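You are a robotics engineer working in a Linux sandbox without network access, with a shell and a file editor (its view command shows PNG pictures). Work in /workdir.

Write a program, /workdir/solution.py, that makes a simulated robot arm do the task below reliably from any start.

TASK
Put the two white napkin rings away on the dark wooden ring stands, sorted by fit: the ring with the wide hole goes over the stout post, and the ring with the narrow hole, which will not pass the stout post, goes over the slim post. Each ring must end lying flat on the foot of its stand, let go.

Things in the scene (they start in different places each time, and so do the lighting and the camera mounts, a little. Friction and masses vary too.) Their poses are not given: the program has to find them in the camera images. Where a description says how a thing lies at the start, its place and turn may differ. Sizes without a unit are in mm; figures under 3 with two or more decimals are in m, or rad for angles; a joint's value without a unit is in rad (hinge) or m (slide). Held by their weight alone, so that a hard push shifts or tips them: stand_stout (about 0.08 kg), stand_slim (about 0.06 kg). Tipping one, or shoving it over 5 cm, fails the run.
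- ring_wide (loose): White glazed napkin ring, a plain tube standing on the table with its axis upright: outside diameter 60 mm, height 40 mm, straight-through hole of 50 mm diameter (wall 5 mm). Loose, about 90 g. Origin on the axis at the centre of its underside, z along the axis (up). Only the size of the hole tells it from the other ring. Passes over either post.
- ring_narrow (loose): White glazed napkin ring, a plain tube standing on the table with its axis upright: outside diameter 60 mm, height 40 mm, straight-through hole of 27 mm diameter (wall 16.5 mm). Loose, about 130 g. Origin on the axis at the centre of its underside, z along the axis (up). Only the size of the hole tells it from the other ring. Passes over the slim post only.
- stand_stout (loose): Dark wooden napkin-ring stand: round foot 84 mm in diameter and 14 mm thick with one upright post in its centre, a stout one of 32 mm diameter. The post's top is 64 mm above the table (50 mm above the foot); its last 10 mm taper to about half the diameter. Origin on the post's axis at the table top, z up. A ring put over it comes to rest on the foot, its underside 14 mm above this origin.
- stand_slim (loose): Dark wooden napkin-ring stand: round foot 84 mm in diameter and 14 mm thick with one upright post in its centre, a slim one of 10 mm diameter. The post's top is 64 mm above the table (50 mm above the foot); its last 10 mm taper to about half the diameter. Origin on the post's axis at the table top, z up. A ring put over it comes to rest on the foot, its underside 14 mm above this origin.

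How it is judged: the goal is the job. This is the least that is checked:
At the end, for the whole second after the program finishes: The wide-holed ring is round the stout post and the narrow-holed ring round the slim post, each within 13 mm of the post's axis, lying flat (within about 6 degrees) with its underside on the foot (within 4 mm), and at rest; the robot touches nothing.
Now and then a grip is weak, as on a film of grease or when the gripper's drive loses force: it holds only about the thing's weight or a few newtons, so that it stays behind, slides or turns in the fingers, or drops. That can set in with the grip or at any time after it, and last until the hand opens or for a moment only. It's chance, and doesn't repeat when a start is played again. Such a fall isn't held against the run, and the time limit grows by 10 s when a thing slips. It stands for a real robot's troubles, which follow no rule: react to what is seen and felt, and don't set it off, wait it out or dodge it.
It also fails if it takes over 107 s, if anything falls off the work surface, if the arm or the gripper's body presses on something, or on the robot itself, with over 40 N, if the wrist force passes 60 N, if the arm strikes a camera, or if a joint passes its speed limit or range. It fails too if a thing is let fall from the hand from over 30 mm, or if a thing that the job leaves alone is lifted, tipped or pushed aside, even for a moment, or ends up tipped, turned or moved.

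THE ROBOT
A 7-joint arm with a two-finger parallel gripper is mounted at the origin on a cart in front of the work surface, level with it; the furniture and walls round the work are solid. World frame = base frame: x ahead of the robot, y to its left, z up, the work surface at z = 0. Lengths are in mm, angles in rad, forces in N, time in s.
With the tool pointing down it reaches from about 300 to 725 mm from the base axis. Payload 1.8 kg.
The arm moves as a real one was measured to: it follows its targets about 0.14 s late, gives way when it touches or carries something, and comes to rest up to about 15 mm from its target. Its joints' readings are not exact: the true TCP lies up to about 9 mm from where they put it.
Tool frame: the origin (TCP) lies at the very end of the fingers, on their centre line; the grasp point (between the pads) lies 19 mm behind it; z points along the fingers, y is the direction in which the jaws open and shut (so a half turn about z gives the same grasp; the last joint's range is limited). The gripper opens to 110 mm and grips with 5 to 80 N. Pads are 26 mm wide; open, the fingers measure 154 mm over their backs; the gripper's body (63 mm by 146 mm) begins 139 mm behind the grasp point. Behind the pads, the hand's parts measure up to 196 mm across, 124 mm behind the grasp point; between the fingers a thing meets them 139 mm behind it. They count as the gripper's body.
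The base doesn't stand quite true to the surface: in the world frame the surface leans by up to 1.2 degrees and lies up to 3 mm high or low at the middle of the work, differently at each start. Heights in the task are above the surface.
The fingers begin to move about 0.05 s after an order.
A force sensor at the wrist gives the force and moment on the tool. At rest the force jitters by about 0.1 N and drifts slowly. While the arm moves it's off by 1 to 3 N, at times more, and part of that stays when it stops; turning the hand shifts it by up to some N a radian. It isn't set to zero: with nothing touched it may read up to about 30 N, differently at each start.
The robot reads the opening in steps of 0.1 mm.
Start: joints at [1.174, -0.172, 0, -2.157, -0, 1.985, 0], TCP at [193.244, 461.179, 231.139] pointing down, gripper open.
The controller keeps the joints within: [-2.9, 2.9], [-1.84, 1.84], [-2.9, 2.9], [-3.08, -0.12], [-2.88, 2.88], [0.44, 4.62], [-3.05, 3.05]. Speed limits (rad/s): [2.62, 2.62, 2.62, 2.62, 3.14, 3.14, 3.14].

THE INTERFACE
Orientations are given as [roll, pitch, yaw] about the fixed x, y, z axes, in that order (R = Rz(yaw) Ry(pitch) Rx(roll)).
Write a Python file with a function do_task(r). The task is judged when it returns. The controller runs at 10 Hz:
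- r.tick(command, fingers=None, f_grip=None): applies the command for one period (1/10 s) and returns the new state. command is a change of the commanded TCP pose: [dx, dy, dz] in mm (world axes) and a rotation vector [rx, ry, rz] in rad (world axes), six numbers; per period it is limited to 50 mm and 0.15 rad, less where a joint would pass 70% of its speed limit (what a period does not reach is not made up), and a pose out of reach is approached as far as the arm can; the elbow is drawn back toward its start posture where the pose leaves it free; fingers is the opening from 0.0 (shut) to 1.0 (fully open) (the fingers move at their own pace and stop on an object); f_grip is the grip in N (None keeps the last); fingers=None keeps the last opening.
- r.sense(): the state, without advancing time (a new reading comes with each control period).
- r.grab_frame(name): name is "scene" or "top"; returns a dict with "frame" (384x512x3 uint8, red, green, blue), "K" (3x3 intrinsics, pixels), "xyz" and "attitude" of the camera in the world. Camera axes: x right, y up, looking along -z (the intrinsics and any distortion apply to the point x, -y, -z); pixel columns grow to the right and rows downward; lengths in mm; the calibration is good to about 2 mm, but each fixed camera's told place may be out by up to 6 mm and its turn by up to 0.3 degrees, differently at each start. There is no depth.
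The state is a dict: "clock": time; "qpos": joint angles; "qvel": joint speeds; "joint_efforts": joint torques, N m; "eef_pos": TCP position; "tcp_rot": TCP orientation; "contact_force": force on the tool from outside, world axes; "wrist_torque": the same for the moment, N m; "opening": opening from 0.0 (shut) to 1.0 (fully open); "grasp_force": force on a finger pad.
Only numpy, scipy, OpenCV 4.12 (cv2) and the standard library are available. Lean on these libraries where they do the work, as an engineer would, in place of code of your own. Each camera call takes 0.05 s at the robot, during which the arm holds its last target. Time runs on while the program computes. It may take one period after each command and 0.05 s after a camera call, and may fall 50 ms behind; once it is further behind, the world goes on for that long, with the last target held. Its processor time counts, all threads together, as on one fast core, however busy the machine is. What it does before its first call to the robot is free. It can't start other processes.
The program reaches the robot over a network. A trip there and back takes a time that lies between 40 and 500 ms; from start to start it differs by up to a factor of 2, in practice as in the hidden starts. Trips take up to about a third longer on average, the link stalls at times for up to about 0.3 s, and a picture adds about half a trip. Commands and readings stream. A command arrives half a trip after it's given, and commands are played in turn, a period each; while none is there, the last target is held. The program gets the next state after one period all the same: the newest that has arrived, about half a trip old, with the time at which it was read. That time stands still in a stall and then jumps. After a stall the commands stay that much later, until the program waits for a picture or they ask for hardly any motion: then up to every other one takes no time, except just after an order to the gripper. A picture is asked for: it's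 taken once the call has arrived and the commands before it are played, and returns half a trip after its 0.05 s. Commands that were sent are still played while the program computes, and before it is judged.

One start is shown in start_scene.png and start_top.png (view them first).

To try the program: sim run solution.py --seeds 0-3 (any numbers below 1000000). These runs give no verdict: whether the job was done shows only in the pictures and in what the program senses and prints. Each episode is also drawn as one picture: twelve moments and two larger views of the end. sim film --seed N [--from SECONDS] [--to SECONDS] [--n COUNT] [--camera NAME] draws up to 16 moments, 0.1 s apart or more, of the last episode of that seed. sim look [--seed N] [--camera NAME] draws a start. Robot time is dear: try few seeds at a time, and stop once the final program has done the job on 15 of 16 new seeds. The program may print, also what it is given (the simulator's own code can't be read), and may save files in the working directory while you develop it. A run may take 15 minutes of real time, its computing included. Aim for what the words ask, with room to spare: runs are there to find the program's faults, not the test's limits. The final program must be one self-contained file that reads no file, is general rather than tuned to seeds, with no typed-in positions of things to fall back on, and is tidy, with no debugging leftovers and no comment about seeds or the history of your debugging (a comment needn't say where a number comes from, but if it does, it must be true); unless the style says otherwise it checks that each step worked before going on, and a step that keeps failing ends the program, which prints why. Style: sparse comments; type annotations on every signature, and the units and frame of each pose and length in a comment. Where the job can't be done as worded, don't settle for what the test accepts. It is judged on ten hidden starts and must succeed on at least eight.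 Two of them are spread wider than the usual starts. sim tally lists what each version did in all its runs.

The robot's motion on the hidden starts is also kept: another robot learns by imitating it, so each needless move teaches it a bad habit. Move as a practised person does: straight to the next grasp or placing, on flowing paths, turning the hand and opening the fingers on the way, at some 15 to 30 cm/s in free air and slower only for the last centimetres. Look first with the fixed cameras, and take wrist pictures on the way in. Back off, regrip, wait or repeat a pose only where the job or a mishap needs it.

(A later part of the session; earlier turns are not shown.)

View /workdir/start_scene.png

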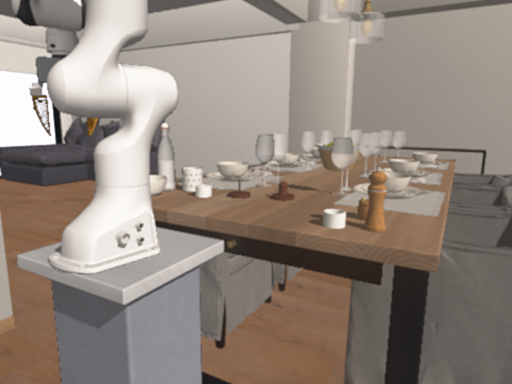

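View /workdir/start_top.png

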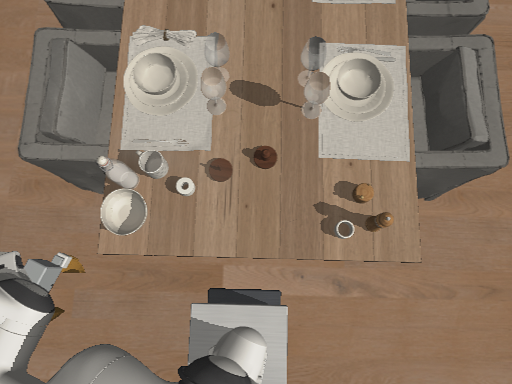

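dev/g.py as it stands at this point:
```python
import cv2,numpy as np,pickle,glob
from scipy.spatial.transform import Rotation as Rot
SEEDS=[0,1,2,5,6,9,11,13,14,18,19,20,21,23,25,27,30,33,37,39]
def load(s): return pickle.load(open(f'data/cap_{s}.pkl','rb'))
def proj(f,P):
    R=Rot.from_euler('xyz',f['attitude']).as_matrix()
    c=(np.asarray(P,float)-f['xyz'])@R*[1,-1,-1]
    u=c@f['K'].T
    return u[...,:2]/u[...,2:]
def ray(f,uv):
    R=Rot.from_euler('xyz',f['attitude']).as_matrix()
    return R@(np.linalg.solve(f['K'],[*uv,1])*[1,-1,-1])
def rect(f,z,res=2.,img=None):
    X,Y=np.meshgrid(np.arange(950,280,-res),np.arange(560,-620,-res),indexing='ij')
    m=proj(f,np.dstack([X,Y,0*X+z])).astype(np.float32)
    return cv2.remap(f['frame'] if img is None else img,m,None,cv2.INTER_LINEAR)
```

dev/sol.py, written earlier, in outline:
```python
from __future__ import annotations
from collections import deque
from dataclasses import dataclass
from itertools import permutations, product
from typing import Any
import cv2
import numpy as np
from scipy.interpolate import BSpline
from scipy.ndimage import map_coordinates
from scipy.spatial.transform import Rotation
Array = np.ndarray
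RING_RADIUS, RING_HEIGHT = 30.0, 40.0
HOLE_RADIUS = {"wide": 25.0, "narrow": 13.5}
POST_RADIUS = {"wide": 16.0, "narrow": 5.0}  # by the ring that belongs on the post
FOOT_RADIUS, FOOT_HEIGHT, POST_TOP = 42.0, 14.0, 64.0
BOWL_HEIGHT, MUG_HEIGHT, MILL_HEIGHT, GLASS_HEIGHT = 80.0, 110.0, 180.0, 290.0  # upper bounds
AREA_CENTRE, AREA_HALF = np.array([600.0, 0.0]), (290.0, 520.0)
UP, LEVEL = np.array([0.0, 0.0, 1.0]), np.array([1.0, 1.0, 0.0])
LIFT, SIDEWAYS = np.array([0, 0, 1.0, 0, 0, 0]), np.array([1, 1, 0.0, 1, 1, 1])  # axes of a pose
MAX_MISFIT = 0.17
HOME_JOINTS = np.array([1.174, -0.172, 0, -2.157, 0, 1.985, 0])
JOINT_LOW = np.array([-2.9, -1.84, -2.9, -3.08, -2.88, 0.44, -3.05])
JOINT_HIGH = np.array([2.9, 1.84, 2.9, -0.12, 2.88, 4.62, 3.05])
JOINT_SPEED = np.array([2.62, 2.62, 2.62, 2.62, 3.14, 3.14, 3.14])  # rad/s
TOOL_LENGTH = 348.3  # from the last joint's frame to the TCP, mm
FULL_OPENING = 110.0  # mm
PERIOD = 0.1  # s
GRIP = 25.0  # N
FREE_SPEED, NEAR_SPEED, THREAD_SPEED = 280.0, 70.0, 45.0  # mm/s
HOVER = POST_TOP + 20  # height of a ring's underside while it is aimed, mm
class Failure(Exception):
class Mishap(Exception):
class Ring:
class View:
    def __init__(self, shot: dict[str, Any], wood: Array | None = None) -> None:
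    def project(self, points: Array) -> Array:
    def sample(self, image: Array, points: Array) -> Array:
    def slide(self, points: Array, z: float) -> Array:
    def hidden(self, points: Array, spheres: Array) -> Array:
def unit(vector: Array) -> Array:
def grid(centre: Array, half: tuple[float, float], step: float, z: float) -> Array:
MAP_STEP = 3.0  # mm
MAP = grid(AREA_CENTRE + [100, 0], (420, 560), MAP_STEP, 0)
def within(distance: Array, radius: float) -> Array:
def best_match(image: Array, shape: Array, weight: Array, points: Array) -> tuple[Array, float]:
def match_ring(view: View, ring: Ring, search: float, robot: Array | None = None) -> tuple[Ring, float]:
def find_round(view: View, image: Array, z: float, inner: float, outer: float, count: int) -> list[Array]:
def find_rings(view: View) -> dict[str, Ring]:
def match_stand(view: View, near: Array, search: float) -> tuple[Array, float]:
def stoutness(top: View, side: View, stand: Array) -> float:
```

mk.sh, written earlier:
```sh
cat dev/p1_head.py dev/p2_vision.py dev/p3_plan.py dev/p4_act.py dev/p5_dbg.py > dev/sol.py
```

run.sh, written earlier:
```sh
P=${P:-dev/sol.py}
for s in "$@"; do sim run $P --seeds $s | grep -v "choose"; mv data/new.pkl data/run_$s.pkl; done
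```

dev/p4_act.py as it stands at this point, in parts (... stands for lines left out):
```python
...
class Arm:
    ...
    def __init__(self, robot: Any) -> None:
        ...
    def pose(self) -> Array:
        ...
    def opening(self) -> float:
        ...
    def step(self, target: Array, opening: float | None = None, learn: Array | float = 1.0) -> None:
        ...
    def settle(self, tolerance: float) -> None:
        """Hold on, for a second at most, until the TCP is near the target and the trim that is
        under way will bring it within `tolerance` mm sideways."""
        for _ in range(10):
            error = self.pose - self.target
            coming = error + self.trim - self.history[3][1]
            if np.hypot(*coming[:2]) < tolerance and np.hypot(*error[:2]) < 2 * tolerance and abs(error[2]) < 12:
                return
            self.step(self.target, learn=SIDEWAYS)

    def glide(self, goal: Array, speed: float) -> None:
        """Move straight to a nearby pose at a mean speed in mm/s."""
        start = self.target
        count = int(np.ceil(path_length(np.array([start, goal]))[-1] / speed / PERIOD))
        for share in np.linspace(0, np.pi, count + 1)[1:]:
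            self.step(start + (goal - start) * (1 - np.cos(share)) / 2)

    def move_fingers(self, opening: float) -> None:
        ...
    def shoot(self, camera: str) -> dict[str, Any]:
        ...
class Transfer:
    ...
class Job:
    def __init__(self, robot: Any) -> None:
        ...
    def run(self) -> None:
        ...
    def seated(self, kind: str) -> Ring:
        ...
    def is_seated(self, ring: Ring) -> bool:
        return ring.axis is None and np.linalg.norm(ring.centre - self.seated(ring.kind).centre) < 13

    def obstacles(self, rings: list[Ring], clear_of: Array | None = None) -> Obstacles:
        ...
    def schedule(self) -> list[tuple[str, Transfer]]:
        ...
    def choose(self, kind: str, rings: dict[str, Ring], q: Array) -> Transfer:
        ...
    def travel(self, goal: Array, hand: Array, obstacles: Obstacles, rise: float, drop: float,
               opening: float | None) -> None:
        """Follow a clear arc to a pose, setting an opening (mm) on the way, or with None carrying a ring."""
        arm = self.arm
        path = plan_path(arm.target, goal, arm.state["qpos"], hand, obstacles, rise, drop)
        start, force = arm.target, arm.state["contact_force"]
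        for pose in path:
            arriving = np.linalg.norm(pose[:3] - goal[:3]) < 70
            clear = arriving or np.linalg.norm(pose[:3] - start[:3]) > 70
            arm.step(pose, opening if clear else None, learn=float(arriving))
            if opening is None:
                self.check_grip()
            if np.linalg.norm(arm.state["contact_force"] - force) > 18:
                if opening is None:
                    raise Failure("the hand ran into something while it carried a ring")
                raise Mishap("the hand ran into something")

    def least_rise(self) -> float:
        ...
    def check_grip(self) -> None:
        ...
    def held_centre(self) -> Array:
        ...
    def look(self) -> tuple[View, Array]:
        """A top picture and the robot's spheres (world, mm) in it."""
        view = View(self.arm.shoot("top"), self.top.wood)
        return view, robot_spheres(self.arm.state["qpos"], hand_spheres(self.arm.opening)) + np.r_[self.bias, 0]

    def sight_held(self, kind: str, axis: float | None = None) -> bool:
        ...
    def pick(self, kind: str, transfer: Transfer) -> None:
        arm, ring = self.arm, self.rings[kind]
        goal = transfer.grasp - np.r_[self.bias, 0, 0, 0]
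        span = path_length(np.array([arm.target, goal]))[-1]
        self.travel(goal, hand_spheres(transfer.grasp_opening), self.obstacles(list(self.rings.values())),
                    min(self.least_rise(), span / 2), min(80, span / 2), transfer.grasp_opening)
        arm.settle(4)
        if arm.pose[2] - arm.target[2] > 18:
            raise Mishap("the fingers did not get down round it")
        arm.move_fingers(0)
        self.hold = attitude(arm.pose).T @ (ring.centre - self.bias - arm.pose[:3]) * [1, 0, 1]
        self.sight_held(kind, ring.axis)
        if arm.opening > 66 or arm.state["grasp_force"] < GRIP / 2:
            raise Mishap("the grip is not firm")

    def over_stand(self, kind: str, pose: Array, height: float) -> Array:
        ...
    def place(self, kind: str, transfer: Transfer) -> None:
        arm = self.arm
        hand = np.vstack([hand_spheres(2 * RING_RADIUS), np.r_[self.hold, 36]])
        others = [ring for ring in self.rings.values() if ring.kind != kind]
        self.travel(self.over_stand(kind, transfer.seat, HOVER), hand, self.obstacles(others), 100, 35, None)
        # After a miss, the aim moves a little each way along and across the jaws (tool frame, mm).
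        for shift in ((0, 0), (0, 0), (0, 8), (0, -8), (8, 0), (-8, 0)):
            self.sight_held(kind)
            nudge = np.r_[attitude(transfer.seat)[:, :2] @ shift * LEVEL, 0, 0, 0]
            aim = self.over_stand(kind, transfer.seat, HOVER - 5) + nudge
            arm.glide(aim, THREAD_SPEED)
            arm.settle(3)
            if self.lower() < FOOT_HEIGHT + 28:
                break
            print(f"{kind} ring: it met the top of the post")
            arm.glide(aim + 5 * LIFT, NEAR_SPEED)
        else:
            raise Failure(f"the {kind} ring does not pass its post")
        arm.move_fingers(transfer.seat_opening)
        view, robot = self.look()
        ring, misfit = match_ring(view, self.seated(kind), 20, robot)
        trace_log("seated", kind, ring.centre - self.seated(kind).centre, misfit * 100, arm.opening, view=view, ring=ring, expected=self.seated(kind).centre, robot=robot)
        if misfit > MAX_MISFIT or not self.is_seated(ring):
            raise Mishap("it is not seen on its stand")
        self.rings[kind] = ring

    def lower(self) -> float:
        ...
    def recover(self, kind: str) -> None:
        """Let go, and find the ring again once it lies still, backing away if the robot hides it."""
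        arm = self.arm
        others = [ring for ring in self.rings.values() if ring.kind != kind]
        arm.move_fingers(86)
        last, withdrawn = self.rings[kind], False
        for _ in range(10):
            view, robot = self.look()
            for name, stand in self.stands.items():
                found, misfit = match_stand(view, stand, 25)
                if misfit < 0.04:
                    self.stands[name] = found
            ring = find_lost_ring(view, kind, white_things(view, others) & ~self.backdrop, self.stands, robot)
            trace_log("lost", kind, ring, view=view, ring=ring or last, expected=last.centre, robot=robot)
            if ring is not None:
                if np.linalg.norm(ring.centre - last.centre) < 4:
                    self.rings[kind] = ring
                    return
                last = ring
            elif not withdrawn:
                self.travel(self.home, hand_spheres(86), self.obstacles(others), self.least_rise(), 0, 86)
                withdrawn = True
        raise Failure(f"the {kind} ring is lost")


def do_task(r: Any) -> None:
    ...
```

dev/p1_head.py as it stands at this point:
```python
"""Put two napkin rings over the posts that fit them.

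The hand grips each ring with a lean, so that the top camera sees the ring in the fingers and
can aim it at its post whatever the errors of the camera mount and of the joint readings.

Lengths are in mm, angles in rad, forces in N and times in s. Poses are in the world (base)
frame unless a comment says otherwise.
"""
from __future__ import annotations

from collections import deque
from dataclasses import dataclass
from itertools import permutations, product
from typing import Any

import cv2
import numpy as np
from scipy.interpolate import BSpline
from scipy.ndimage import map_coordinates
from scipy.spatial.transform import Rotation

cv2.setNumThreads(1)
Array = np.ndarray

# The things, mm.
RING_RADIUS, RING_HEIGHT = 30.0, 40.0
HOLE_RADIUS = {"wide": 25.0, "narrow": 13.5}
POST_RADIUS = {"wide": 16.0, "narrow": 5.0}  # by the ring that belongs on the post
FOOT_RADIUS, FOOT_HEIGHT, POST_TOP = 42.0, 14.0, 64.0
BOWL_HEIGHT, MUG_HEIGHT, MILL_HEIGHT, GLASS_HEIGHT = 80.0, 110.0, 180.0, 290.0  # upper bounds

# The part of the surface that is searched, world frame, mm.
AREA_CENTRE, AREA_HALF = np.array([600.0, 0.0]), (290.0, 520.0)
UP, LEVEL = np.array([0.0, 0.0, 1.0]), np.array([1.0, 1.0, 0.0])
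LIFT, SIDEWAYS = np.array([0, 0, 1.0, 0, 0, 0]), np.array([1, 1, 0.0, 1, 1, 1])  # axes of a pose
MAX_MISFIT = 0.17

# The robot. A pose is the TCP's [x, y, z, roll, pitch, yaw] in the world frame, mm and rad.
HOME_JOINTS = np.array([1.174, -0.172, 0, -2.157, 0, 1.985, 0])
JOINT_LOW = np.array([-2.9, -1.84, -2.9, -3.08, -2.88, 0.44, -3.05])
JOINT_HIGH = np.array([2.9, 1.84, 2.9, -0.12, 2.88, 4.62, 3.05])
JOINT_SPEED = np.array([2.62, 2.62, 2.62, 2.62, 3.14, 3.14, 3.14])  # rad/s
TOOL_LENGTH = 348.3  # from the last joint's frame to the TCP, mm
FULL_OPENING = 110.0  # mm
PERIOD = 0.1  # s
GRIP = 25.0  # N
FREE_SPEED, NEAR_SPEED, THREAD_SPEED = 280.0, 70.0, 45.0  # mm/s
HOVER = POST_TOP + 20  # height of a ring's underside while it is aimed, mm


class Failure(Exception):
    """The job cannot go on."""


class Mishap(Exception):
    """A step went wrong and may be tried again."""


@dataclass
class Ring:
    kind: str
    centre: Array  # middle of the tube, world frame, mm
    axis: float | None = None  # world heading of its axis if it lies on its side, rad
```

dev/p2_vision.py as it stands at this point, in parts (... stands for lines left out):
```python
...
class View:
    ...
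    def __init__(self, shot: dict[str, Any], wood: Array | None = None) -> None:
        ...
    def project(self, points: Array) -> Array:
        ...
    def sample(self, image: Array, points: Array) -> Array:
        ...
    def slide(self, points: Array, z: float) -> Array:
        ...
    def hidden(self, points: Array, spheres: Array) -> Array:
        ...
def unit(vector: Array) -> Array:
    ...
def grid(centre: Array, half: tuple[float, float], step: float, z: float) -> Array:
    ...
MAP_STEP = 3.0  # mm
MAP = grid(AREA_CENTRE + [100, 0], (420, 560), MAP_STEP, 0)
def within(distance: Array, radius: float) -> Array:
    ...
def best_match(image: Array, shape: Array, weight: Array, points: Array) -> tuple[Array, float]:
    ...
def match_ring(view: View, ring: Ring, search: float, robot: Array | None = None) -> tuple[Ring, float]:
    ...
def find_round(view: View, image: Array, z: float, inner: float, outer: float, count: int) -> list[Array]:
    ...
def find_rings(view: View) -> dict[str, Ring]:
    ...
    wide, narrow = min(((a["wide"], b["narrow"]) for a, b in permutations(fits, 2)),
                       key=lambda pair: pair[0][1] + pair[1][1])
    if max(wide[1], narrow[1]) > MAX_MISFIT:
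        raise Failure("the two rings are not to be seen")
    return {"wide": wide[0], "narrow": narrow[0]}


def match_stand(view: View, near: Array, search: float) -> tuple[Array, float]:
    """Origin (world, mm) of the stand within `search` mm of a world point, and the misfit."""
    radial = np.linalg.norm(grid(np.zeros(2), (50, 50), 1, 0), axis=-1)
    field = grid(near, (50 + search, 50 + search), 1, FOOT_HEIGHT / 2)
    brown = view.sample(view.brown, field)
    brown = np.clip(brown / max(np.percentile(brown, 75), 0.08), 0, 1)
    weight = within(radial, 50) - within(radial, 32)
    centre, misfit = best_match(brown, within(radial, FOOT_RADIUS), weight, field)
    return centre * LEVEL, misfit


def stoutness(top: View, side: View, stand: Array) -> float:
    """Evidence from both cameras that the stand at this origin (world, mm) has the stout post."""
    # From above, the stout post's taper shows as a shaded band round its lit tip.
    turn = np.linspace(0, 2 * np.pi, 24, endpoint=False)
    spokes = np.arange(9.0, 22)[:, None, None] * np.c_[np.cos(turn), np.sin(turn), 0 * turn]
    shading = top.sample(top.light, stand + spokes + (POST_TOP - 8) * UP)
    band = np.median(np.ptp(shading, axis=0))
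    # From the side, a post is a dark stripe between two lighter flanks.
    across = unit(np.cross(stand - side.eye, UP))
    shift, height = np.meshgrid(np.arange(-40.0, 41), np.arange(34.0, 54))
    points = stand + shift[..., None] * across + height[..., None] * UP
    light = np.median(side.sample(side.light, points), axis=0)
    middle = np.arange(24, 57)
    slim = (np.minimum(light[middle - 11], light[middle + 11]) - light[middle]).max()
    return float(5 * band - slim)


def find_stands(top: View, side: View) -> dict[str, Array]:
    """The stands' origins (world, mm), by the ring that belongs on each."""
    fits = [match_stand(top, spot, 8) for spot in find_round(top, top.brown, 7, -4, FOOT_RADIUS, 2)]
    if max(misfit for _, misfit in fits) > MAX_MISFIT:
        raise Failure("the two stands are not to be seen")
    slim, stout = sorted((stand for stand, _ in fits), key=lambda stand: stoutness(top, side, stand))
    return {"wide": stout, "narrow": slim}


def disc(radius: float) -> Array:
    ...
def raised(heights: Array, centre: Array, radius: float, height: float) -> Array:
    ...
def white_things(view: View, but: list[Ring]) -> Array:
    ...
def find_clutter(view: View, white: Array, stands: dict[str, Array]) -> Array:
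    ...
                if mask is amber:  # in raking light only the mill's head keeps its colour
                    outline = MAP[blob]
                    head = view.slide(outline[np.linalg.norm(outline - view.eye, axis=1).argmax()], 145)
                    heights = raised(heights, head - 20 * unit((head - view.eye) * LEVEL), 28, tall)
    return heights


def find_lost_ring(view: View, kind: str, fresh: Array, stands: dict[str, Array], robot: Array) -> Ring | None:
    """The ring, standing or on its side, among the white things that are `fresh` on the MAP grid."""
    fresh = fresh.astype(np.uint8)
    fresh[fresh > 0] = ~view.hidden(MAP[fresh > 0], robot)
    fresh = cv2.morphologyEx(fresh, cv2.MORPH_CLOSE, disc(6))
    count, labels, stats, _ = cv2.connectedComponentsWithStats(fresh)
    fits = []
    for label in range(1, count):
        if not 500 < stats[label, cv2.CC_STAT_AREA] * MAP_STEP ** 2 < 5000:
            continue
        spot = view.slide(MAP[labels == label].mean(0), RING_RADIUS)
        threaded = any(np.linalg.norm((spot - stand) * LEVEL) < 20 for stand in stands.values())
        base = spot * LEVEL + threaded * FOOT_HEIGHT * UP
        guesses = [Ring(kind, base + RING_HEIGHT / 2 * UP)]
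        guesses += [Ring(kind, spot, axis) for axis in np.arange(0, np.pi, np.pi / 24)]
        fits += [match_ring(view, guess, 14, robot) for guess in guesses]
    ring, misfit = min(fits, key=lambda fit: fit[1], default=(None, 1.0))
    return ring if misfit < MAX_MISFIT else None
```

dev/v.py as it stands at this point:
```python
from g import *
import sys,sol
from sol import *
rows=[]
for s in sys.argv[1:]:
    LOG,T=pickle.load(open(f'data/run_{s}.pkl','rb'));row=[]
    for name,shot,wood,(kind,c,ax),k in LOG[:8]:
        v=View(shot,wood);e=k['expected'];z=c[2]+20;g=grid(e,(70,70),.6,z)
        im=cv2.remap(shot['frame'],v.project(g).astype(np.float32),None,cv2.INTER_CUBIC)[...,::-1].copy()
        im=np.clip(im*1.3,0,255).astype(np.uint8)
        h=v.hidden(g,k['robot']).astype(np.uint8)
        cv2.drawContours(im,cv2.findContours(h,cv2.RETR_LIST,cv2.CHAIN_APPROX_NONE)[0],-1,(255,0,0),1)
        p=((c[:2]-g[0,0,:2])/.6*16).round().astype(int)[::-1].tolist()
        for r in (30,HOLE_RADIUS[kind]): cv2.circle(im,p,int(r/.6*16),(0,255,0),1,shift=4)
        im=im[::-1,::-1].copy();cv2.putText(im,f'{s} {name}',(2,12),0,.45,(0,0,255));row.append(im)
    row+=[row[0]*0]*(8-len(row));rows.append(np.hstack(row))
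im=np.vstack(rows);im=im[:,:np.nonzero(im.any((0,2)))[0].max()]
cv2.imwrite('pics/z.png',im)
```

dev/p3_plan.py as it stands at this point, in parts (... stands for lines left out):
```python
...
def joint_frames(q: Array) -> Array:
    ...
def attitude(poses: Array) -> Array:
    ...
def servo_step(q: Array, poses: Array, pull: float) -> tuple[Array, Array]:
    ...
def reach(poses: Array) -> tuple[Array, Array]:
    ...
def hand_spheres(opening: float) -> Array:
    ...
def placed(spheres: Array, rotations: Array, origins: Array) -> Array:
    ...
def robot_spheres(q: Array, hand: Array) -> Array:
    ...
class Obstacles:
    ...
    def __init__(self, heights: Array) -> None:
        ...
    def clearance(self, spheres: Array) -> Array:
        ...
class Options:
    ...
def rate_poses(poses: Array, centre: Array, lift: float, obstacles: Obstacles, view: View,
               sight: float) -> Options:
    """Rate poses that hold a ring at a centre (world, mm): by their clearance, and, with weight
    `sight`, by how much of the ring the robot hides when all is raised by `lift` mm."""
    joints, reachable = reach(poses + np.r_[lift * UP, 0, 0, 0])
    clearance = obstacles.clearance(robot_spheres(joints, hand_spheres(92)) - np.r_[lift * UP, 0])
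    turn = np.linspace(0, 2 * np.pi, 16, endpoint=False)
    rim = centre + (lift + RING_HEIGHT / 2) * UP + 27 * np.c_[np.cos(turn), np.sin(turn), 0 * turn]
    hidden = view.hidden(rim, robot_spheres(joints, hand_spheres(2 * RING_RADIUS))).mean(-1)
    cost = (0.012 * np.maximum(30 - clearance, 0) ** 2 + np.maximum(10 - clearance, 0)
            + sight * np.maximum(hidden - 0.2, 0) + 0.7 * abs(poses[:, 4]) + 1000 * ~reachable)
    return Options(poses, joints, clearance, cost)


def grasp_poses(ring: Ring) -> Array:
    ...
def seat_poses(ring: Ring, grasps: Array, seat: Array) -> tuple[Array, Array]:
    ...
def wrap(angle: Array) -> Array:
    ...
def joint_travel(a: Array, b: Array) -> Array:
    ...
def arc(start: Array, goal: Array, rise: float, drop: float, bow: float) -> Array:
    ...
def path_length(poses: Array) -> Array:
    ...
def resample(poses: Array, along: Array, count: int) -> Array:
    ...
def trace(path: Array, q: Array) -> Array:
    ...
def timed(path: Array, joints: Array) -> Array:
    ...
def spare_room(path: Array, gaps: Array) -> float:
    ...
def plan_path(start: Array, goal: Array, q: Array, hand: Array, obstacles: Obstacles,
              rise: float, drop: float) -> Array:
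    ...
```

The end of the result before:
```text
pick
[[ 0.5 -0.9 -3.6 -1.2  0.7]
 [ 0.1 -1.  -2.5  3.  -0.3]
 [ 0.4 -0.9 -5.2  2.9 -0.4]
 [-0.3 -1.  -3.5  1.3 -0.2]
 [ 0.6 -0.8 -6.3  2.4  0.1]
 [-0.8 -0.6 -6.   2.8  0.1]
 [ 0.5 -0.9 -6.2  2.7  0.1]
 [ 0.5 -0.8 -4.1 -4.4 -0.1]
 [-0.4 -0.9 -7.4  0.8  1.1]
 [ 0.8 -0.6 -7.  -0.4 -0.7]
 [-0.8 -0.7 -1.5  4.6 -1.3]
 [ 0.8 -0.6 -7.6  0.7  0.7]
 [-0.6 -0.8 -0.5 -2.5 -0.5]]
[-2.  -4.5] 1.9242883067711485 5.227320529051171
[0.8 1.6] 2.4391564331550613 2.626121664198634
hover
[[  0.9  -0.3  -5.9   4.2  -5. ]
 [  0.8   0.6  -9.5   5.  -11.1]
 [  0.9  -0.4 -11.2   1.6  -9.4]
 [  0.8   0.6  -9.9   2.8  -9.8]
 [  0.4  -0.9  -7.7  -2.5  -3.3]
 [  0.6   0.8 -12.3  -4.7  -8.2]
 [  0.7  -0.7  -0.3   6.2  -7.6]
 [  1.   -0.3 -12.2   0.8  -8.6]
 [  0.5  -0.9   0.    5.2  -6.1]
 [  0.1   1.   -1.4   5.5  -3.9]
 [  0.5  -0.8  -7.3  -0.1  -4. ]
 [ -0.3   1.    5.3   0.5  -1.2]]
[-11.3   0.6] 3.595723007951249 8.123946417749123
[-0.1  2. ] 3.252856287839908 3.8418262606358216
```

```bash
cd /workdir; python3 - <<'E'
s=open('dev/p4_act.py').read()
s=s.replace('''            arm.step(pose, opening if clear else None, learn''','''            if clear and not arriving:
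                arm.trim = arm.trim + 0.3 * (lead - arm.trim)
            arm.step(pose, opening if clear else None, learn''')
s=s.replace('''        for pose in path:
            arriving''','''        lead = np.r_[DESCENT_SHORTFALL * unit(goal[:3] * LEVEL), 0, 0, 0]
        for pose in path:
            arriving''')
s=s.replace("self.obstacles(others), 100, 35, None)","self.obstacles(others), 100, 55, None)")
s=s.replace('''        span = path_length(np.array([arm.target, goal]))[-1]
        self.travel(goal, hand_spheres(transfer.grasp_opening), self.obstacles(list(self.rings.values())),
                    min(self.least_rise(), span / 2), min(80, span / 2), transfer.grasp_opening)
''','''        span = path_length(np.array([arm.target, goal]))[-1]
        if span < 12:
            arm.glide(goal, THREAD_SPEED)
        else:
            self.travel(goal, hand_spheres(transfer.grasp_opening), self.obstacles(list(self.rings.values())),
                        min(self.least_rise(), span / 2), min(80, span / 2), transfer.grasp_opening)
''')
s=s.replace("for a second at most","for 1.5 s at most").replace('''for _ in range(10):
            error = self.pose''','''for _ in range(15):
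            error = self.pose''')
open('dev/p4_act.py','w').write(s)
s=open('dev/p1_head.py').read()
s=s.replace("GRIP = 25.0","DESCENT_SHORTFALL = 4.5  # how far toward the base the TCP stays behind as it comes down, mm\nGRIP = 25.0")
open('dev/p1_head.py','w').write(s)
s=open('dev/p2_vision.py').read()
s=s.replace('''        guesses = [Ring(kind, base + RING_HEIGHT / 2 * UP)]
        guesses += [Ring(kind, spot, axis) for axis in np.arange(0, np.pi, np.pi / 24)]
        fits += [match_ring(view, guess, 14, robot) for guess in guesses]
''','''        fits.append(match_ring(view, Ring(kind, base + RING_HEIGHT / 2 * UP), 14, robot))
        if fits[-1][1] > MAX_MISFIT / 2:
            fits += [match_ring(view, Ring(kind, spot, axis), 10, robot) for axis in np.arange(0, np.pi, np.pi / 24)]
''')
open('dev/p2_vision.py','w').write(s)
E
sh dev/mk.sh
cat > dev/h_drop.py <<'E'

_s2 = Arm.step
D = {'n': 0, 'left': 0, 'done': 0, 'was': False}
def _s3(self, target, opening=None, learn=1.0):
    held = 50 < self.opening < 62
    D['n'] = D['n'] + 1 if held else 0
    if D['done'] < 2 and D['n'] == (9, 16)[D['done']] and not D['left'] and (D['done'] == 0 or D['was']):
        D['left'] = 3; D['done'] += 1; print('DROP at', target[:3].round())
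    if D['left']:
        D['left'] -= 1; opening = 75 if D['left'] else 0
    _s2(self, target, opening, learn)
Arm.step = _s3
_pl = Job.place
def _p(self, *a):
    _pl(self, *a); D['was'] = True
Job.place = _p
E
cat dev/sol.py dev/h_drop.py > dev/drop.py; P=dev/drop.py sh dev/run.sh 2 5 6; python3 dev/v.py 2 5 6
```

View /workdir/pics/z.png

```text
seed 2: ran (43.0 s, 1.42 s of it while the program computed)
  peaks (forces smoothed over 0.04 s; joint_speed as a share of its limit): {'wrist_N': 6.96, 'joint_speed': 0.3}
  printed:
    5.5 sight wide [-1. -3.  0.] 3.1 [ 1.2  1.1  0.2 -0.   0.3] 57.7
    DROP at [546.  -0. 127.]
    wide ring: it slipped from the fingers
    8.1 lost wide None
    12.4 lost wide Ring(kind='wide', centre=array([562.1,  40.7,  20. ]), axis=None)
    13.0 lost wide Ring(kind='wide', centre=array([562.4,  40.4,  20. ]), axis=None)
    17.4 sight wide [-1. -1.  0.] 3.4 [ 0.9  0.8 -0.   0.   0.4] 57.6
    20.3 sight wide [ 0. -1.  0.] 3.9 [ 2.1  5.2 -4.3 -0.1 -0.3] 57.6
    23.3 touch 9.2 -8.0 [ 0.5 -0.5 17.2  0.1 -0.1] 4.7
    24.4 seated wide [-1.  0.  0.] 3.6 88.0
    27.7 sight narrow [0. 1. 0.] 3.8 [ 1.3 -0.2 -1.3  0.1 -0. ] 57.3
    DROP at [613.  82. 142.]
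    narrow ring: it slipped from the fingers
    31.6 lost narrow Ring(kind='narrow', centre=array([645.4, 102.1,  20. ]), axis=None)
    32.3 lost narrow Ring(kind='narrow', centre=array([645.2, 102.1,  20. ]), axis=None)
    35.9 sight narrow [1. 0. 0.] 3.6 [ 6.4  0.4 -2.6 -0.  -0.1] 77.5
    narrow ring: the grip is not firm
    36.8 lost narrow Ring(kind='narrow', centre=array([645.9, 100.3,  20. ]), axis=None)
    38.0 sight narrow [1. 0. 0.] 3.7 [ 4.   3.  -3.8 -0.2 -0.1] 78.1
    narrow ring: the grip is not firm
    38.9 lost narrow Ring(kind='narrow', centre=array([645. , 101.9,  20. ]), axis=None)
    39.9 sight narrow [0. 0. 0.] 3.4 [ 1.9  4.3 -3.1 -0.2 -0.2] 77.7
    narrow ring: the grip is not firm
    40.9 lost narrow Ring(kind='narrow', centre=array([641.3, 104.5,  20. ]), axis=None)
    41.4 lost narrow Ring(kind='narrow', centre=array([641.3, 104.5,  20. ]), axis=None)
    Stopped: the narrow ring could not be put away in four tries.
    end 41.4333
seed 2 drawn, picture: /workdir/pics/film_31_2.png
1 run
seed 5: ran (37.93 s, 1.18 s of it while the program computed)
  peaks (forces smoothed over 0.04 s; joint_speed as a share of its limit): {'wrist_N': 5.63, 'joint_speed': 0.38}
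  printed:
    4.7 sight narrow [-1.  0.  0.] 1.3 [ 2.2 -0.6  0.5  0.2 -0.2] 58.0
    DROP at [462.  95. 125.]
    narrow ring: it slipped from the fingers
    6.9 lost narrow Ring(kind='narrow', centre=array([599.6, -33.1,  30. ]), axis=np.float64(1.0471975511965976))
    7.6 lost narrow None
    11.0 lost narrow Ring(kind='narrow', centre=array([492.2, 133.6,  20. ]), axis=None)
    11.5 lost narrow Ring(kind='narrow', centre=array([492.2, 133.6,  20. ]), axis=None)
    15.1 sight narrow [ 0. -1.  0.] 1.5 [ 0.7  1.   0.1  0.1 -0. ] 56.9
    17.8 sight narrow [-1.  0.  0.] 2.8 [ 3.   3.7 -3.5  0.4  0. ] 56.2
    20.1 touch 10.8 2.5 [-0.4 -0.4  8.3  0.1  0.2] 4.4
    20.9 seated narrow [-1.  0.  0.] 1.3 88.0
    23.7 sight wide [-1.  3.  0.] 3.9 [ 1.3 -0.   0.9  0.1  0.4] 56.5
    DROP at [583.  -9. 150.]
    wide ring: it slipped from the fingers
    26.7 lost wide Ring(kind='wide', centre=array([495.8, -21.6,  20. ]), axis=None)
    27.3 lost wide Ring(kind='wide', centre=array([495.8, -21.8,  20. ]), axis=None)
    30.1 sight wide [-6. -3.  0.] 4.2 [-1.4  1.3  0.2 -0.3  0.2] 56.5
    32.4 sight wide [ 1. -1.  0.] 2.5 [-3.7  0.6 -5.  -1.2  0.2] 56.2
    34.9 touch 15.8 -0.5 [ 3.1 -0.5 16.3  0.5 -0.1] 4.2
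    35.8 seated wide [4. 0. 0.] 5.3 88.0
    end 36.3667
seed 5 drawn, picture: /workdir/pics/film_32_5.png
1 run
seed 6: ran (64.82 s, 0.95 s of it while the program computed)
  peaks (forces smoothed over 0.04 s; joint_speed as a share of its limit): {'wrist_N': 12.84, 'joint_speed': 0.22}
  printed:
    5.0 sight wide [-1. -1.  0.] 2.9 [ 0.1  3.3  0.3 -0.4  0.6] 57.4
    DROP at [484. -46. 127.]
    wide ring: it slipped from the fingers
    7.4 lost wide Ring(kind='wide', centre=array([ 630.7, -148.5,   30. ]), axis=np.float64(1.0471975511965976))
    8.1 lost wide None
    12.2 lost wide Ring(kind='wide', centre=array([500.9,  -2. ,  20. ]), axis=None)
    12.7 lost wide Ring(kind='wide', centre=array([500.9,  -2. ,  20. ]), axis=None)
    17.1 sight wide [1. 0. 0.] 3.6 [-0.5  2.7  0.1 -0.   0.9] 57.5
    19.9 sight wide [0. 0. 0.] 5.1 [ 2.3  4.4 -3.  -0.3  0.3] 57.5
    22.6 touch 10.5 -3.5 [-0.2 -0.5 14.   0.2  0.1] 4.3
    23.6 seated wide [-1.  0.  0.] 2.3 88.0
    26.7 sight narrow [-1.  1.  0.] 4.5 [-1.  -0.2  1.7  0.1  0.2] 57.4
    DROP at [548. -58. 148.]
    narrow ring: it slipped from the fingers
    29.7 lost narrow Ring(kind='narrow', centre=array([586.3, -32. ,  20. ]), axis=None)
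    30.1 lost narrow Ring(kind='narrow', centre=array([586.3, -31.9,  20. ]), axis=None)
    32.7 sight narrow [-3.  0.  0.] 7.3 [ 2.8 -0.1 -0.6 -0.3  0.4] 56.2
    35.0 sight narrow [ 2. -1.  0.] 7.0 [-5.6  3.  -3.4 -0.6  0.6] 56.2
    36.0 touch 63.8 43.0 [-1.2 -0.  20.8 -0.6  0.5] 7.9
    narrow ring: it met the top of the post
    36.9 sight narrow [-4.  1.  0.] 8.9 [  4.2  -2.  -10.5   0.7  -0.4] 56.2
    38.1 touch 64.2 34.0 [-3.2 -2.9 30.2  0.2 -0.2] 6.7
    narrow ring: it met the top of the post
    39.0 sight narrow [-2. -2.  0.] 7.8 [ 6.   1.8 -7.2 -0.1  0.1] 56.2
    41.8 touch 14.6 2.5 [ 0.4  2.4 12.1 -0.5 -0.1] 6.5
    42.7 seated narrow [14.  5.  0.] 2.6 88.0
    narrow ring: it is not seen on its stand
    43.5 lost narrow Ring(kind='narrow', centre=array([595.8,  39.2,  34. ]), axis=None)
    44.1 lost narrow Ring(kind='narrow', centre=array([595.9,  39.2,  34. ]), axis=None)
    45.6 sight narrow [5. 1. 0.] 7.9 [-0.3 -0.5  3.1  0.3 -0.5] 56.2
    47.7 sight narrow [3. 0. 0.] 7.8 [-7.7  3.8  2.  -0.4  1.7] 56.2
    49.0 touch 63.9 34.0 [-2.9  3.7 29.9 -0.8 -0.2] 9.1
    narrow ring: it met the top of the post
    50.0 sight narrow [-6.  2.  0.] 8.7 [  5.1  -4.  -10.8   1.   -1. ] 56.2
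    51.5 touch 63.8 34.0 [-2.9 -2.4 29.8  0.2  0.5] 11.5
    narrow ring: it met the top of the post
    52.4 sight narrow [-1. -4.  0.] 6.9 [ 6.   1.7 -6.7 -0.  -0.4] 56.2
    54.1 touch 63.9 34.0 [-5.   0.6 29.9 -0.2  0.8] 4.7
    narrow ring: it met the top of the post
    55.0 sight narrow [-2.  3.  0.] 10.3 [ 8.6 -1.4 -0.1  0.2 -1. ] 56.2
    56.8 touch 64.3 38.5 [-2.9  5.1 25.8 -0.6  0.9] 4.5
    narrow ring: it met the top of the post
    57.7 sight narrow [3. 1. 0.] 7.3 [ 0.  -4.1 -5.8  0.7 -0.1] 56.2
    59.9 touch 64.4 29.5 [-2.8 -1.  34.9 -0.1  0.8] 6.9
    narrow ring: it met the top of the post
    60.9 sight narrow [-1. -2.  0.] 7.0 [ 9.5 -0.5 -8.5  0.1 -0.5] 56.2
    62.8 touch 64.0 34.0 [-5.7  0.2 30.  -0.4  0.5] 5.0
    narrow ring: it met the top of the post
    Stopped: the narrow ring does not pass its post.
    end 63.1917
seed 6 drawn, picture: /workdir/pics/film_33_6.png
1 run
```

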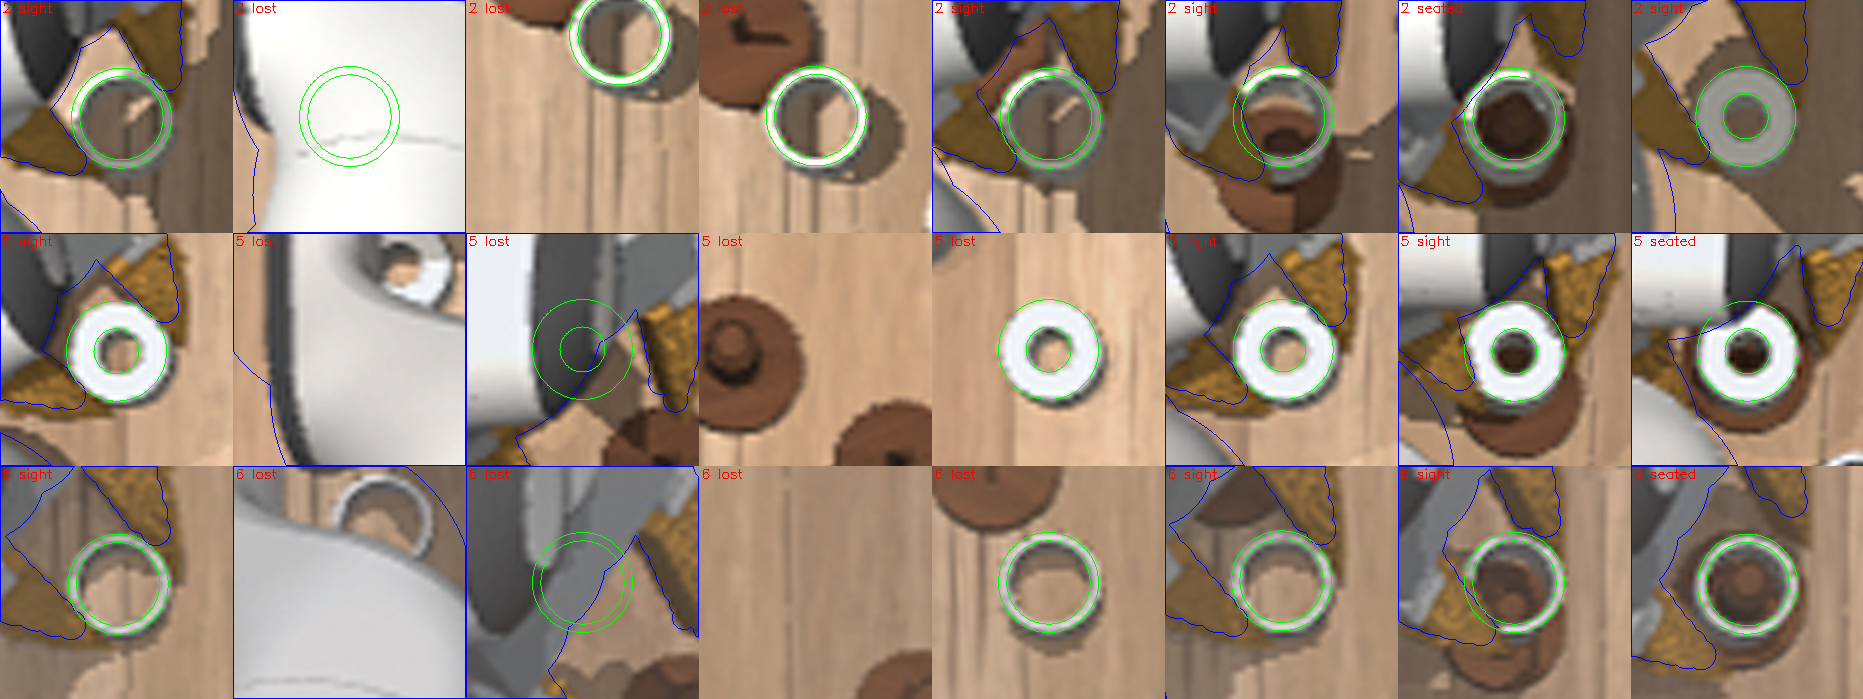

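```bash
cd /workdir; cat > dev/v2.py <<'E'
from g import *
import sys,sol
from sol import *
rows=[]
for s,a,b in ((2,8,16),(6,8,16)):
    LOG,T=pickle.load(open(f'data/run_{s}.pkl','rb'));row=[]
    for name,shot,wood,(kind,c,ax),k in LOG[a:b]:
        v=View(shot,wood);g=grid(c,(110,110),1,7)
        im=v.sample(shot['frame'],g)[::-1,::-1,::-1].copy();cv2.putText(im,f'{s} {name}',(2,12),0,.45,(0,0,255))
        row.append(np.vstack([im,np.clip(np.dstack([v.sample(v.white,g),v.sample(v.amber,g)*3,v.sample(v.brown,g)*4])[::-1,::-1]*255,0,255).astype(np.uint8)]))
    row+=[row[0]*0]*(8-len(row));rows.append(np.hstack(row))
cv2.imwrite('pics/z.png',np.vstack(rows))
E
python3 dev/v2.py
```

View /workdir/pics/z.png

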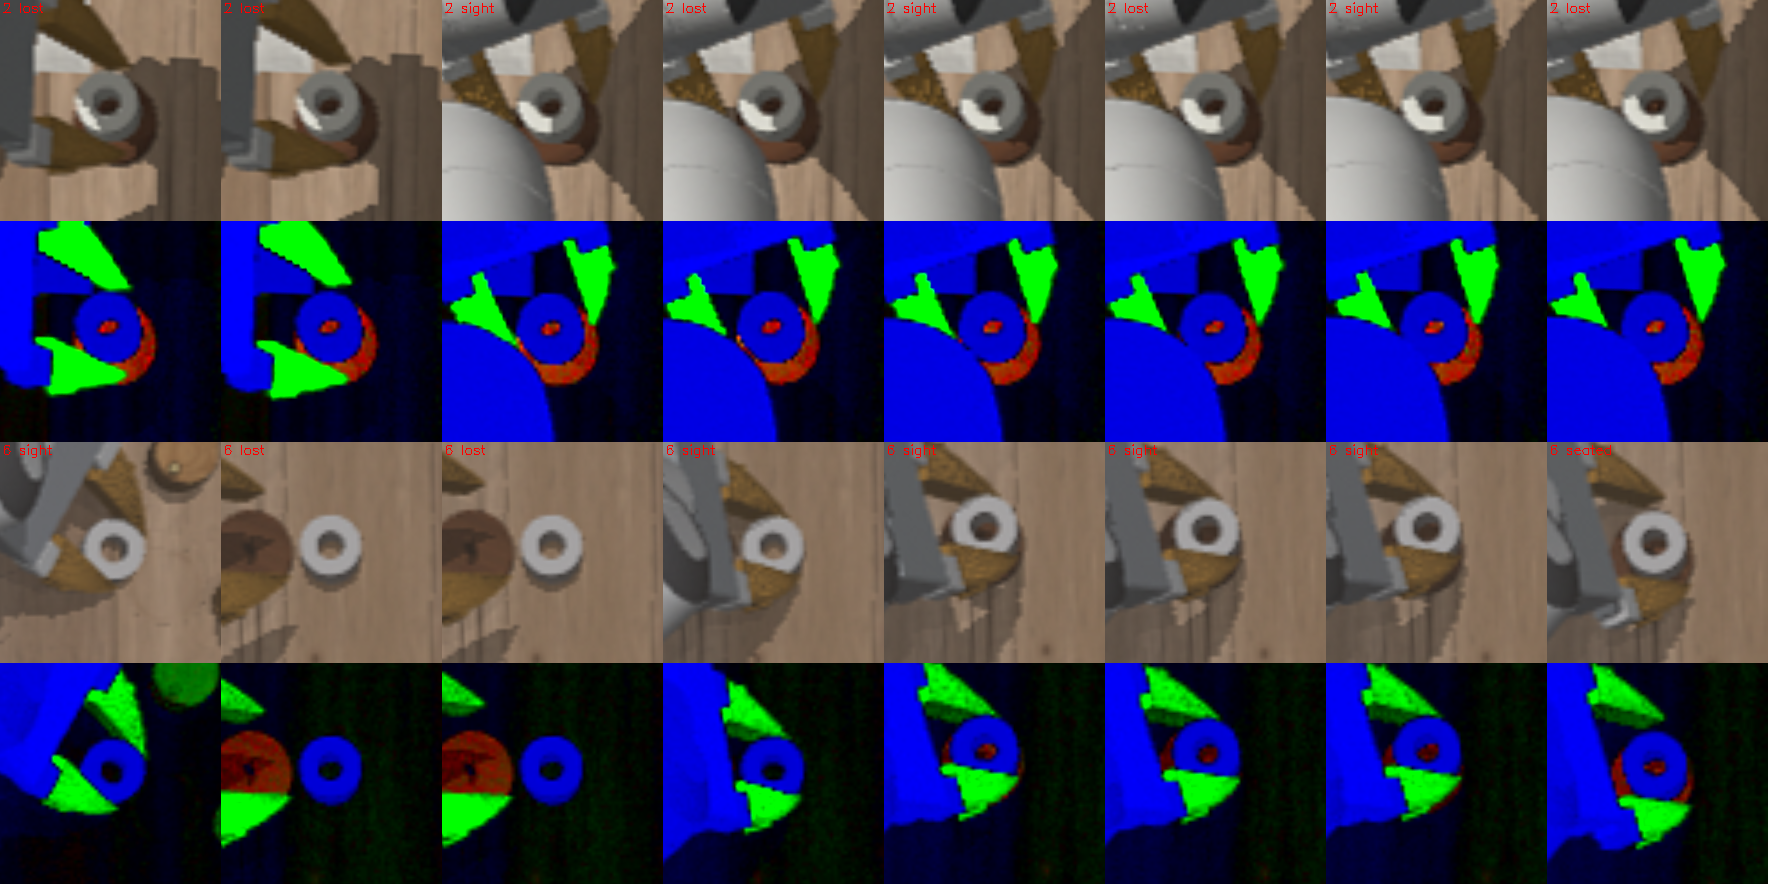

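```bash
cd /workdir; python3 - <<'E'
s=open('dev/p2_vision.py').read()
a=s.index("def match_stand");b=s.index("def stoutness")
s=s[:a]+'''def match_stand(view: View, near: Array, search: float) -> tuple[Array, float, float]:
    """Fit a stand's foot within `search` mm of a world point, ignoring what rings, fingers or the
    arm cover. Returns its origin (world, mm) and the net area (mm^2) of foot seen there and at `near`."""
    field = grid(near, (46 + search, 46 + search), 1, FOOT_HEIGHT / 2)
    bare = (view.sample(view.white, field) < 0.4) & (view.sample(view.amber, field) < 0.25)
    bare = cv2.erode(bare.astype(np.uint8), np.ones((3, 3)))
    brown = view.sample(view.brown, field) * bare
    votes = bare * (2 * np.clip(brown / max(np.percentile(brown, 90), 0.13), 0, 1) - 1)
    foot = within(np.linalg.norm(grid(np.zeros(2), (46, 46), 1, 0), axis=-1), FOOT_RADIUS)
    area = cv2.matchTemplate(votes.astype(np.float32), foot, cv2.TM_CCORR)
    origins = field[46:-46, 46:-46] * LEVEL
    best = np.unravel_index((area - 0.1 * ((origins - near * LEVEL) ** 2).sum(-1)).argmax(), area.shape)
    return origins[best], float(area[best]), float(area[len(area) // 2, len(area) // 2])


'''+s[b:]
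s=s.replace('''    if max(misfit for _, misfit in fits) > MAX_MISFIT:
        raise Failure("the two stands''','''    if min(area for _, area, _ in fits) < 0.25 * np.pi * FOOT_RADIUS ** 2:
        raise Failure("the two stands''').replace("for stand, _ in fits","for stand, _, _ in fits")
a=s.index("def find_lost_ring")
s=s[:a]+'''def find_lost_ring(view: View, kind: str, fresh: Array, stands: dict[str, Array], robot: Array) -> Ring | None:
    """The ring, standing or on its side, among the white things that are `fresh` on the MAP grid."""
    fresh = fresh.astype(np.uint8)
    fresh[fresh > 0] = ~view.hidden(MAP[fresh > 0], robot + [0, 0, 0, 4])
    count, labels, stats, _ = cv2.connectedComponentsWithStats(cv2.morphologyEx(fresh, cv2.MORPH_CLOSE, disc(6)))
    fits = []
    for label in range(1, count):
        if not 500 < stats[label, cv2.CC_STAT_AREA] * MAP_STEP ** 2 < 5000:
            continue
        blob = MAP[labels == label]
        spot = view.slide(blob.mean(0), RING_RADIUS)
        on_foot = any(np.linalg.norm((spot - stand) * LEVEL) < FOOT_RADIUS for stand in stands.values())
        centre = view.slide(spot, on_foot * FOOT_HEIGHT + RING_HEIGHT / 2)
        fits.append(match_ring(view, Ring(kind, centre), 16, robot))
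        # Without its hole in sight, a ring can be told from the arm only if it lies clear of it.
        if fits[-1][1] > MAX_MISFIT / 2 and not view.hidden(blob, robot + [0, 0, 0, 15]).any():
            fits += [match_ring(view, Ring(kind, spot, axis), 8) for axis in np.arange(0, np.pi, np.pi / 24)]
    ring, misfit = min(fits, key=lambda fit: fit[1], default=(None, 1.0))
    return ring if misfit < MAX_MISFIT else None


'''
open('dev/p2_vision.py','w').write(s)
s=open('dev/p4_act.py').read()
s=s.replace('''            for name, stand in self.stands.items():
                found, misfit = match_stand(view, stand, 25)
                if misfit < 0.04:
                    self.stands[name] = found
''','')
s=s.replace('''        """A top picture and the robot's spheres (world, mm) in it."""
        view = View(self.arm.shoot("top"), self.top.wood)
''','''        """A top picture and the robot's spheres (world, mm) in it. Notes a stand that has shifted."""
        view = View(self.arm.shoot("top"), self.top.wood)
        for kind, stand in self.stands.items():
            found, area, area_before = match_stand(view, stand, 40)
            if area - area_before > 120:
                trace_log("stand moved", kind, found - stand, area, area_before)
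                self.stands[kind] = found
''')
s=s.replace('''        return ring.axis is None and np.linalg.norm(ring.centre - self.seated(ring.kind).centre) < 13''','''        """A ring that is not round the post stands 35 mm or more from it."""
        return ring.axis is None and np.linalg.norm(ring.centre - self.seated(ring.kind).centre) < 20''')
s=s.replace('''            arm.glide(aim + 5 * LIFT, NEAR_SPEED)
''','''            arm.glide(aim + 25 * LIFT, 2 * NEAR_SPEED, learn=0.0)
            arm.glide(aim + 5 * LIFT, NEAR_SPEED, learn=0.0)
''')
s=s.replace("def glide(self, goal: Array, speed: float)","def glide(self, goal: Array, speed: float, learn: float = 1.0)").replace("(1 - np.cos(share)) / 2)","(1 - np.cos(share)) / 2, learn=learn)")
open('dev/p4_act.py','w').write(s)
s=open('dev/p3_plan.py').read()
s=s.replace('''    clearance = obstacles.clearance(robot_spheres(joints, hand_spheres(92)) - np.r_[lift * UP, 0])
''','''    opened, shut = (robot_spheres(joints, hand_spheres(opening)) for opening in (92, 2 * RING_RADIUS))
    clearance = obstacles.clearance(np.concatenate([opened, shut], 1) - np.r_[lift * UP, 0])
''').replace("view.hidden(rim, robot_spheres(joints, hand_spheres(2 * RING_RADIUS)))","view.hidden(rim, shut)")
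open('dev/p3_plan.py','w').write(s)
E
sh dev/mk.sh; cat > dev/t4.py <<'E'
from g import *
import sol
from sol import *
np.set_printoptions(precision=0,suppress=True,linewidth=250)
for s in (0,1,14,21,23,33,2,5,6):
    d=load(s);v=View(d['top']);st=find_stands(v,View(d['scene']))
    print('seed',s,[(a[:2],round(match_stand(v,a,8)[1])) for a in st.values()])
    L,T=pickle.load(open(f'data/run_{s}.pkl','rb'))
    for k,a in st.items():
        o=[]
        for name,shot,wood,_,_ in L:
            f,ar,ar0=match_stand(View(shot,wood),a,40);o.append('%s(%d,%d)%d'%(name[:2],*(f-a)[:2],ar-ar0))
        print('   ',k,*o)
print([min(round(match_stand(View(load(s)['top']),a,8)[1]) for a in find_stands(View(load(s)['top']),View(load(s)['scene'])).values()) for s in SEEDS])
E
python3 dev/t4.py
```

```text
seed 0 [(array([616., 106.]), 4201), (array([708., -45.]), 4271)]
    wide si(-1,1)7 si(0,1)23 se(-1,1)35 si(0,-3)18 si(-1,1)19 se(0,2)35
    narrow si(0,0)0 si(0,0)0 se(0,0)0 si(0,0)0 si(-1,1)13 se(-1,0)4
seed 1 [(array([ 668., -133.]), 3947), (array([677.,  -1.]), 4010)]
    wide si(0,0)0 si(0,0)0 se(0,0)0 si(0,1)7 si(0,0)0 se(-1,0)1
    narrow si(1,1)3 si(1,1)18 se(-1,0)1 si(0,-1)4 si(0,0)0 se(0,0)0
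seed 14 [(array([543., 187.]), 3353), (array([ 565., -265.]), 3658)]
    wide si(1,-1)16 si(0,0)0 se(0,0)0 si(0,0)0 si(0,1)8 se(-2,-1)6
    narrow si(0,0)0 si(1,0)8 se(0,0)0 si(0,0)0 si(0,0)0 se(0,-1)2
seed 21 [(array([695.,  47.]), 1620), (array([ 576., -213.]), 4126)]
    wide si(0,0)0 lo(0,0)0 si(0,0)0 si(0,0)0 se(-1,0)15 si(0,-1)8 si(0,-1)6 se(0,-1)7
    narrow si(0,0)0 lo(0,0)0 si(0,0)0 si(0,0)0 se(0,0)0 si(0,0)0 si(-5,5)31 se(-1,0)7
seed 23 [(array([ 683., -128.]), 4104), (array([556., -20.]), 4181)]
    wide si(0,-1)1 si(0,-1)10 se(-2,0)20 si(0,0)0 si(-1,0)16 se(-1,0)16
    narrow si(0,0)0 si(0,0)0 se(0,0)0 si(2,3)5 si(0,0)0 se(0,0)0
seed 33 [(array([523., -54.]), 4197), (array([ 657., -156.]), 4243)]
    wide si(0,0)0 si(0,0)0 se(0,0)0 si(0,0)0 si(0,0)0 se(0,0)0
    narrow si(0,0)0 si(0,0)0 se(-1,0)1 si(0,0)0 si(0,0)0 se(0,-1)1
seed 2 [(array([ 632., -147.]), 4146), (array([617.,  88.]), 4382)]
    wide si(0,0)0 lo(1,1)8 lo(0,0)0 lo(0,0)0 si(0,0)0 si(0,1)19 se(-1,2)24 si(0,1)8 lo(0,1)17 lo(0,1)19 si(0,1)7 lo(0,1)7 si(0,1)10 lo(0,1)6 si(0,1)3 lo(0,1)8 lo(0,1)7
    narrow si(1,1)0 lo(-1,-1)0 lo(0,0)0 lo(0,0)0 si(0,-1)4 si(2,3)12 se(4,3)203 si(0,0)0 lo(17,10)1528 lo(17,10)1510 si(18,8)1382 lo(18,8)1349 si(16,9)1225 lo(16,10)1216 si(13,13)1225 lo(13,13)1237 lo(12,13)1213
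seed 5 [(array([599.,  17.]), 3972), (array([534., -84.]), 4085)]
    wide si(0,0)0 lo(3,1)6 lo(2,2)9 lo(0,0)0 lo(0,0)0 si(0,0)0 si(1,-1)14 se(0,0)0 si(0,-1)5 lo(9,7)1279 lo(9,7)1244 si(9,6)1440 si(8,8)525 se(6,6)308
    narrow si(0,0)0 lo(0,0)0 lo(0,0)0 lo(0,0)0 lo(0,0)0 si(0,0)0 si(1,0)13 se(0,0)0 si(0,0)0 lo(0,-1)38 lo(0,-2)43 si(0,-1)33 si(0,-2)55 se(0,-2)55
seed 6 [(array([ 556., -214.]), 2043), (array([581.,  34.]), 2264)]
    wide si(-1,0)3 lo(0,-1)13 lo(-1,-1)8 lo(0,0)0 lo(0,0)0 si(-1,0)2 si(1,0)8 se(-2,0)33 si(0,0)0 lo(-1,0)10 lo(-1,0)6 si(-1,0)6 si(-1,0)9 si(-1,0)6 si(-1,0)8 se(-1,0)15 lo(-1,0)9 lo(-1,0)10 si(-1,0)8 si(-1,0)8 si(-1,0)11 si(-1,0)12 si(-1,0)7 si(-1,0)8 si(-1,0)8
    narrow si(0,2)28 lo(2,2)77 lo(3,1)83 lo(0,0)0 lo(0,0)0 si(18,25)411 si(2,2)45 se(-1,-5)63 si(0,0)0 lo(4,14)1024 lo(4,14)1024 si(0,17)277 si(7,16)1134 si(7,16)1125 si(9,16)1193 se(2,14)843 lo(2,14)848 lo(3,13)825 si(12,11)1129 si(14,9)1075 si(12,11)984 si(17,10)1240 si(18,9)1385 si(6,13)877 si(18,10)1286
Traceback (most recent call last):
  File "/workdir/dev/t4.py", line 14, in <module>
    print([min(round(match_stand(View(load(s)['top']),a,8)[1]) for a in find_stands(View(load(s)['top']),View(load(s)['scene'])).values()) for s in SEEDS])
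                                                                        ~~~~~~~~~~~^^^^^^^^^^^^^^^^^^^^^^^^^^^^^^^^^^^^^^^^^^^^^
  File "/workdir/dev/sol.py", line 229, in find_stands
    raise Failure("the two stands are not to be seen")
sol.Failure: the two stands are not to be seen
```

```bash
cd /workdir; cat > dev/t5.py <<'E'
from g import *
import sol
from sol import *
np.set_printoptions(precision=2,suppress=True,linewidth=250)
for s in SEEDS:
    d=load(s);v=View(d['top']);l=np.log(d['top']['frame'].astype(np.float32)+1);c=l[...,:2]-l[...,1:]-v.wood
    sp=find_round(v,v.brown,7,-4,42,2)
    o=[]
    for p in sp:
        x=v.sample(c,grid(p,(26,26),2,7)).reshape(-1,2);o.append((np.percentile(x[:,0],[10,50]),np.percentile(x[:,1],[50])))
    g=grid([580,-40],(200,260),3,0);m=np.min([np.linalg.norm(g-p,axis=-1) for p in sp],0)>55;x=v.sample(c,g)[m]
    print(s,*o,np.percentile(x[:,0],[90,99]))
E
python3 dev/t5.py | sed 's/array//g'
```

```text
0 (([0.15, 0.19]), ([0.11])) (([0.17, 0.19]), ([0.11])) [0.01 0.02]
1 (([0.16, 0.19]), ([0.1])) (([0.13, 0.18]), ([0.09])) [0.01 0.02]
2 (([0.19, 0.22]), ([0.11])) (([0.16, 0.21]), ([0.1])) [0.01 0.02]
5 (([0.19, 0.2 ]), ([0.12])) (([0.16, 0.19]), ([0.11])) [0.01 0.02]
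6 (([0.12, 0.14]), ([0.08])) (([0.06, 0.13]), ([0.07])) [0.01 0.02]
9 (([0.24, 0.25]), ([0.11])) (([0.19, 0.25]), ([0.1])) [0.01 0.02]
11 (([0.17, 0.19]), ([0.13])) (([0.14, 0.18]), ([0.12])) [0.01 0.02]
13 (([0.16, 0.19]), ([0.09])) (([0.06, 0.15]), ([0.04])) [0.01 0.02]
14 (([0.16, 0.18]), ([0.13])) (([0.15, 0.17]), ([0.13])) [0.01 0.02]
18 (([0.19, 0.21]), ([0.11])) (([0.16, 0.2 ]), ([0.1])) [0.01 0.02]
19 (([0.21, 0.23]), ([0.09])) (([0.1 , 0.17]), ([0.05])) [0.01 0.02]
20 (([0.13, 0.17]), ([0.1])) (([0.13, 0.17]), ([0.11])) [0.01 0.02]
21 (([0.13, 0.17]), ([0.07])) (([0.  , 0.09]), ([0.01])) [0.01 0.02]
23 (([0.19, 0.21]), ([0.1])) (([0.17, 0.2 ]), ([0.09])) [0.02 0.02]
25 (([0.09, 0.13]), ([0.05])) (([0.05, 0.1 ]), ([0.04])) [0.01 0.02]
27 (([0.19, 0.23]), ([0.13])) (([0.21, 0.23]), ([0.14])) [0.01 0.02]
30 (([0.22, 0.26]), ([0.11])) (([0.12, 0.21]), ([0.08])) [0.01 0.02]
33 (([0.18, 0.2 ]), ([0.13])) (([0.19, 0.21]), ([0.14])) [0.01 0.02]
37 (([0.2 , 0.21]), ([0.15])) (([0.17, 0.21]), ([0.15])) [0.01 0.02]
39 (([0.24, 0.25]), ([0.1])) (([0.21, 0.25]), ([0.1])) [0.01 0.02]
```

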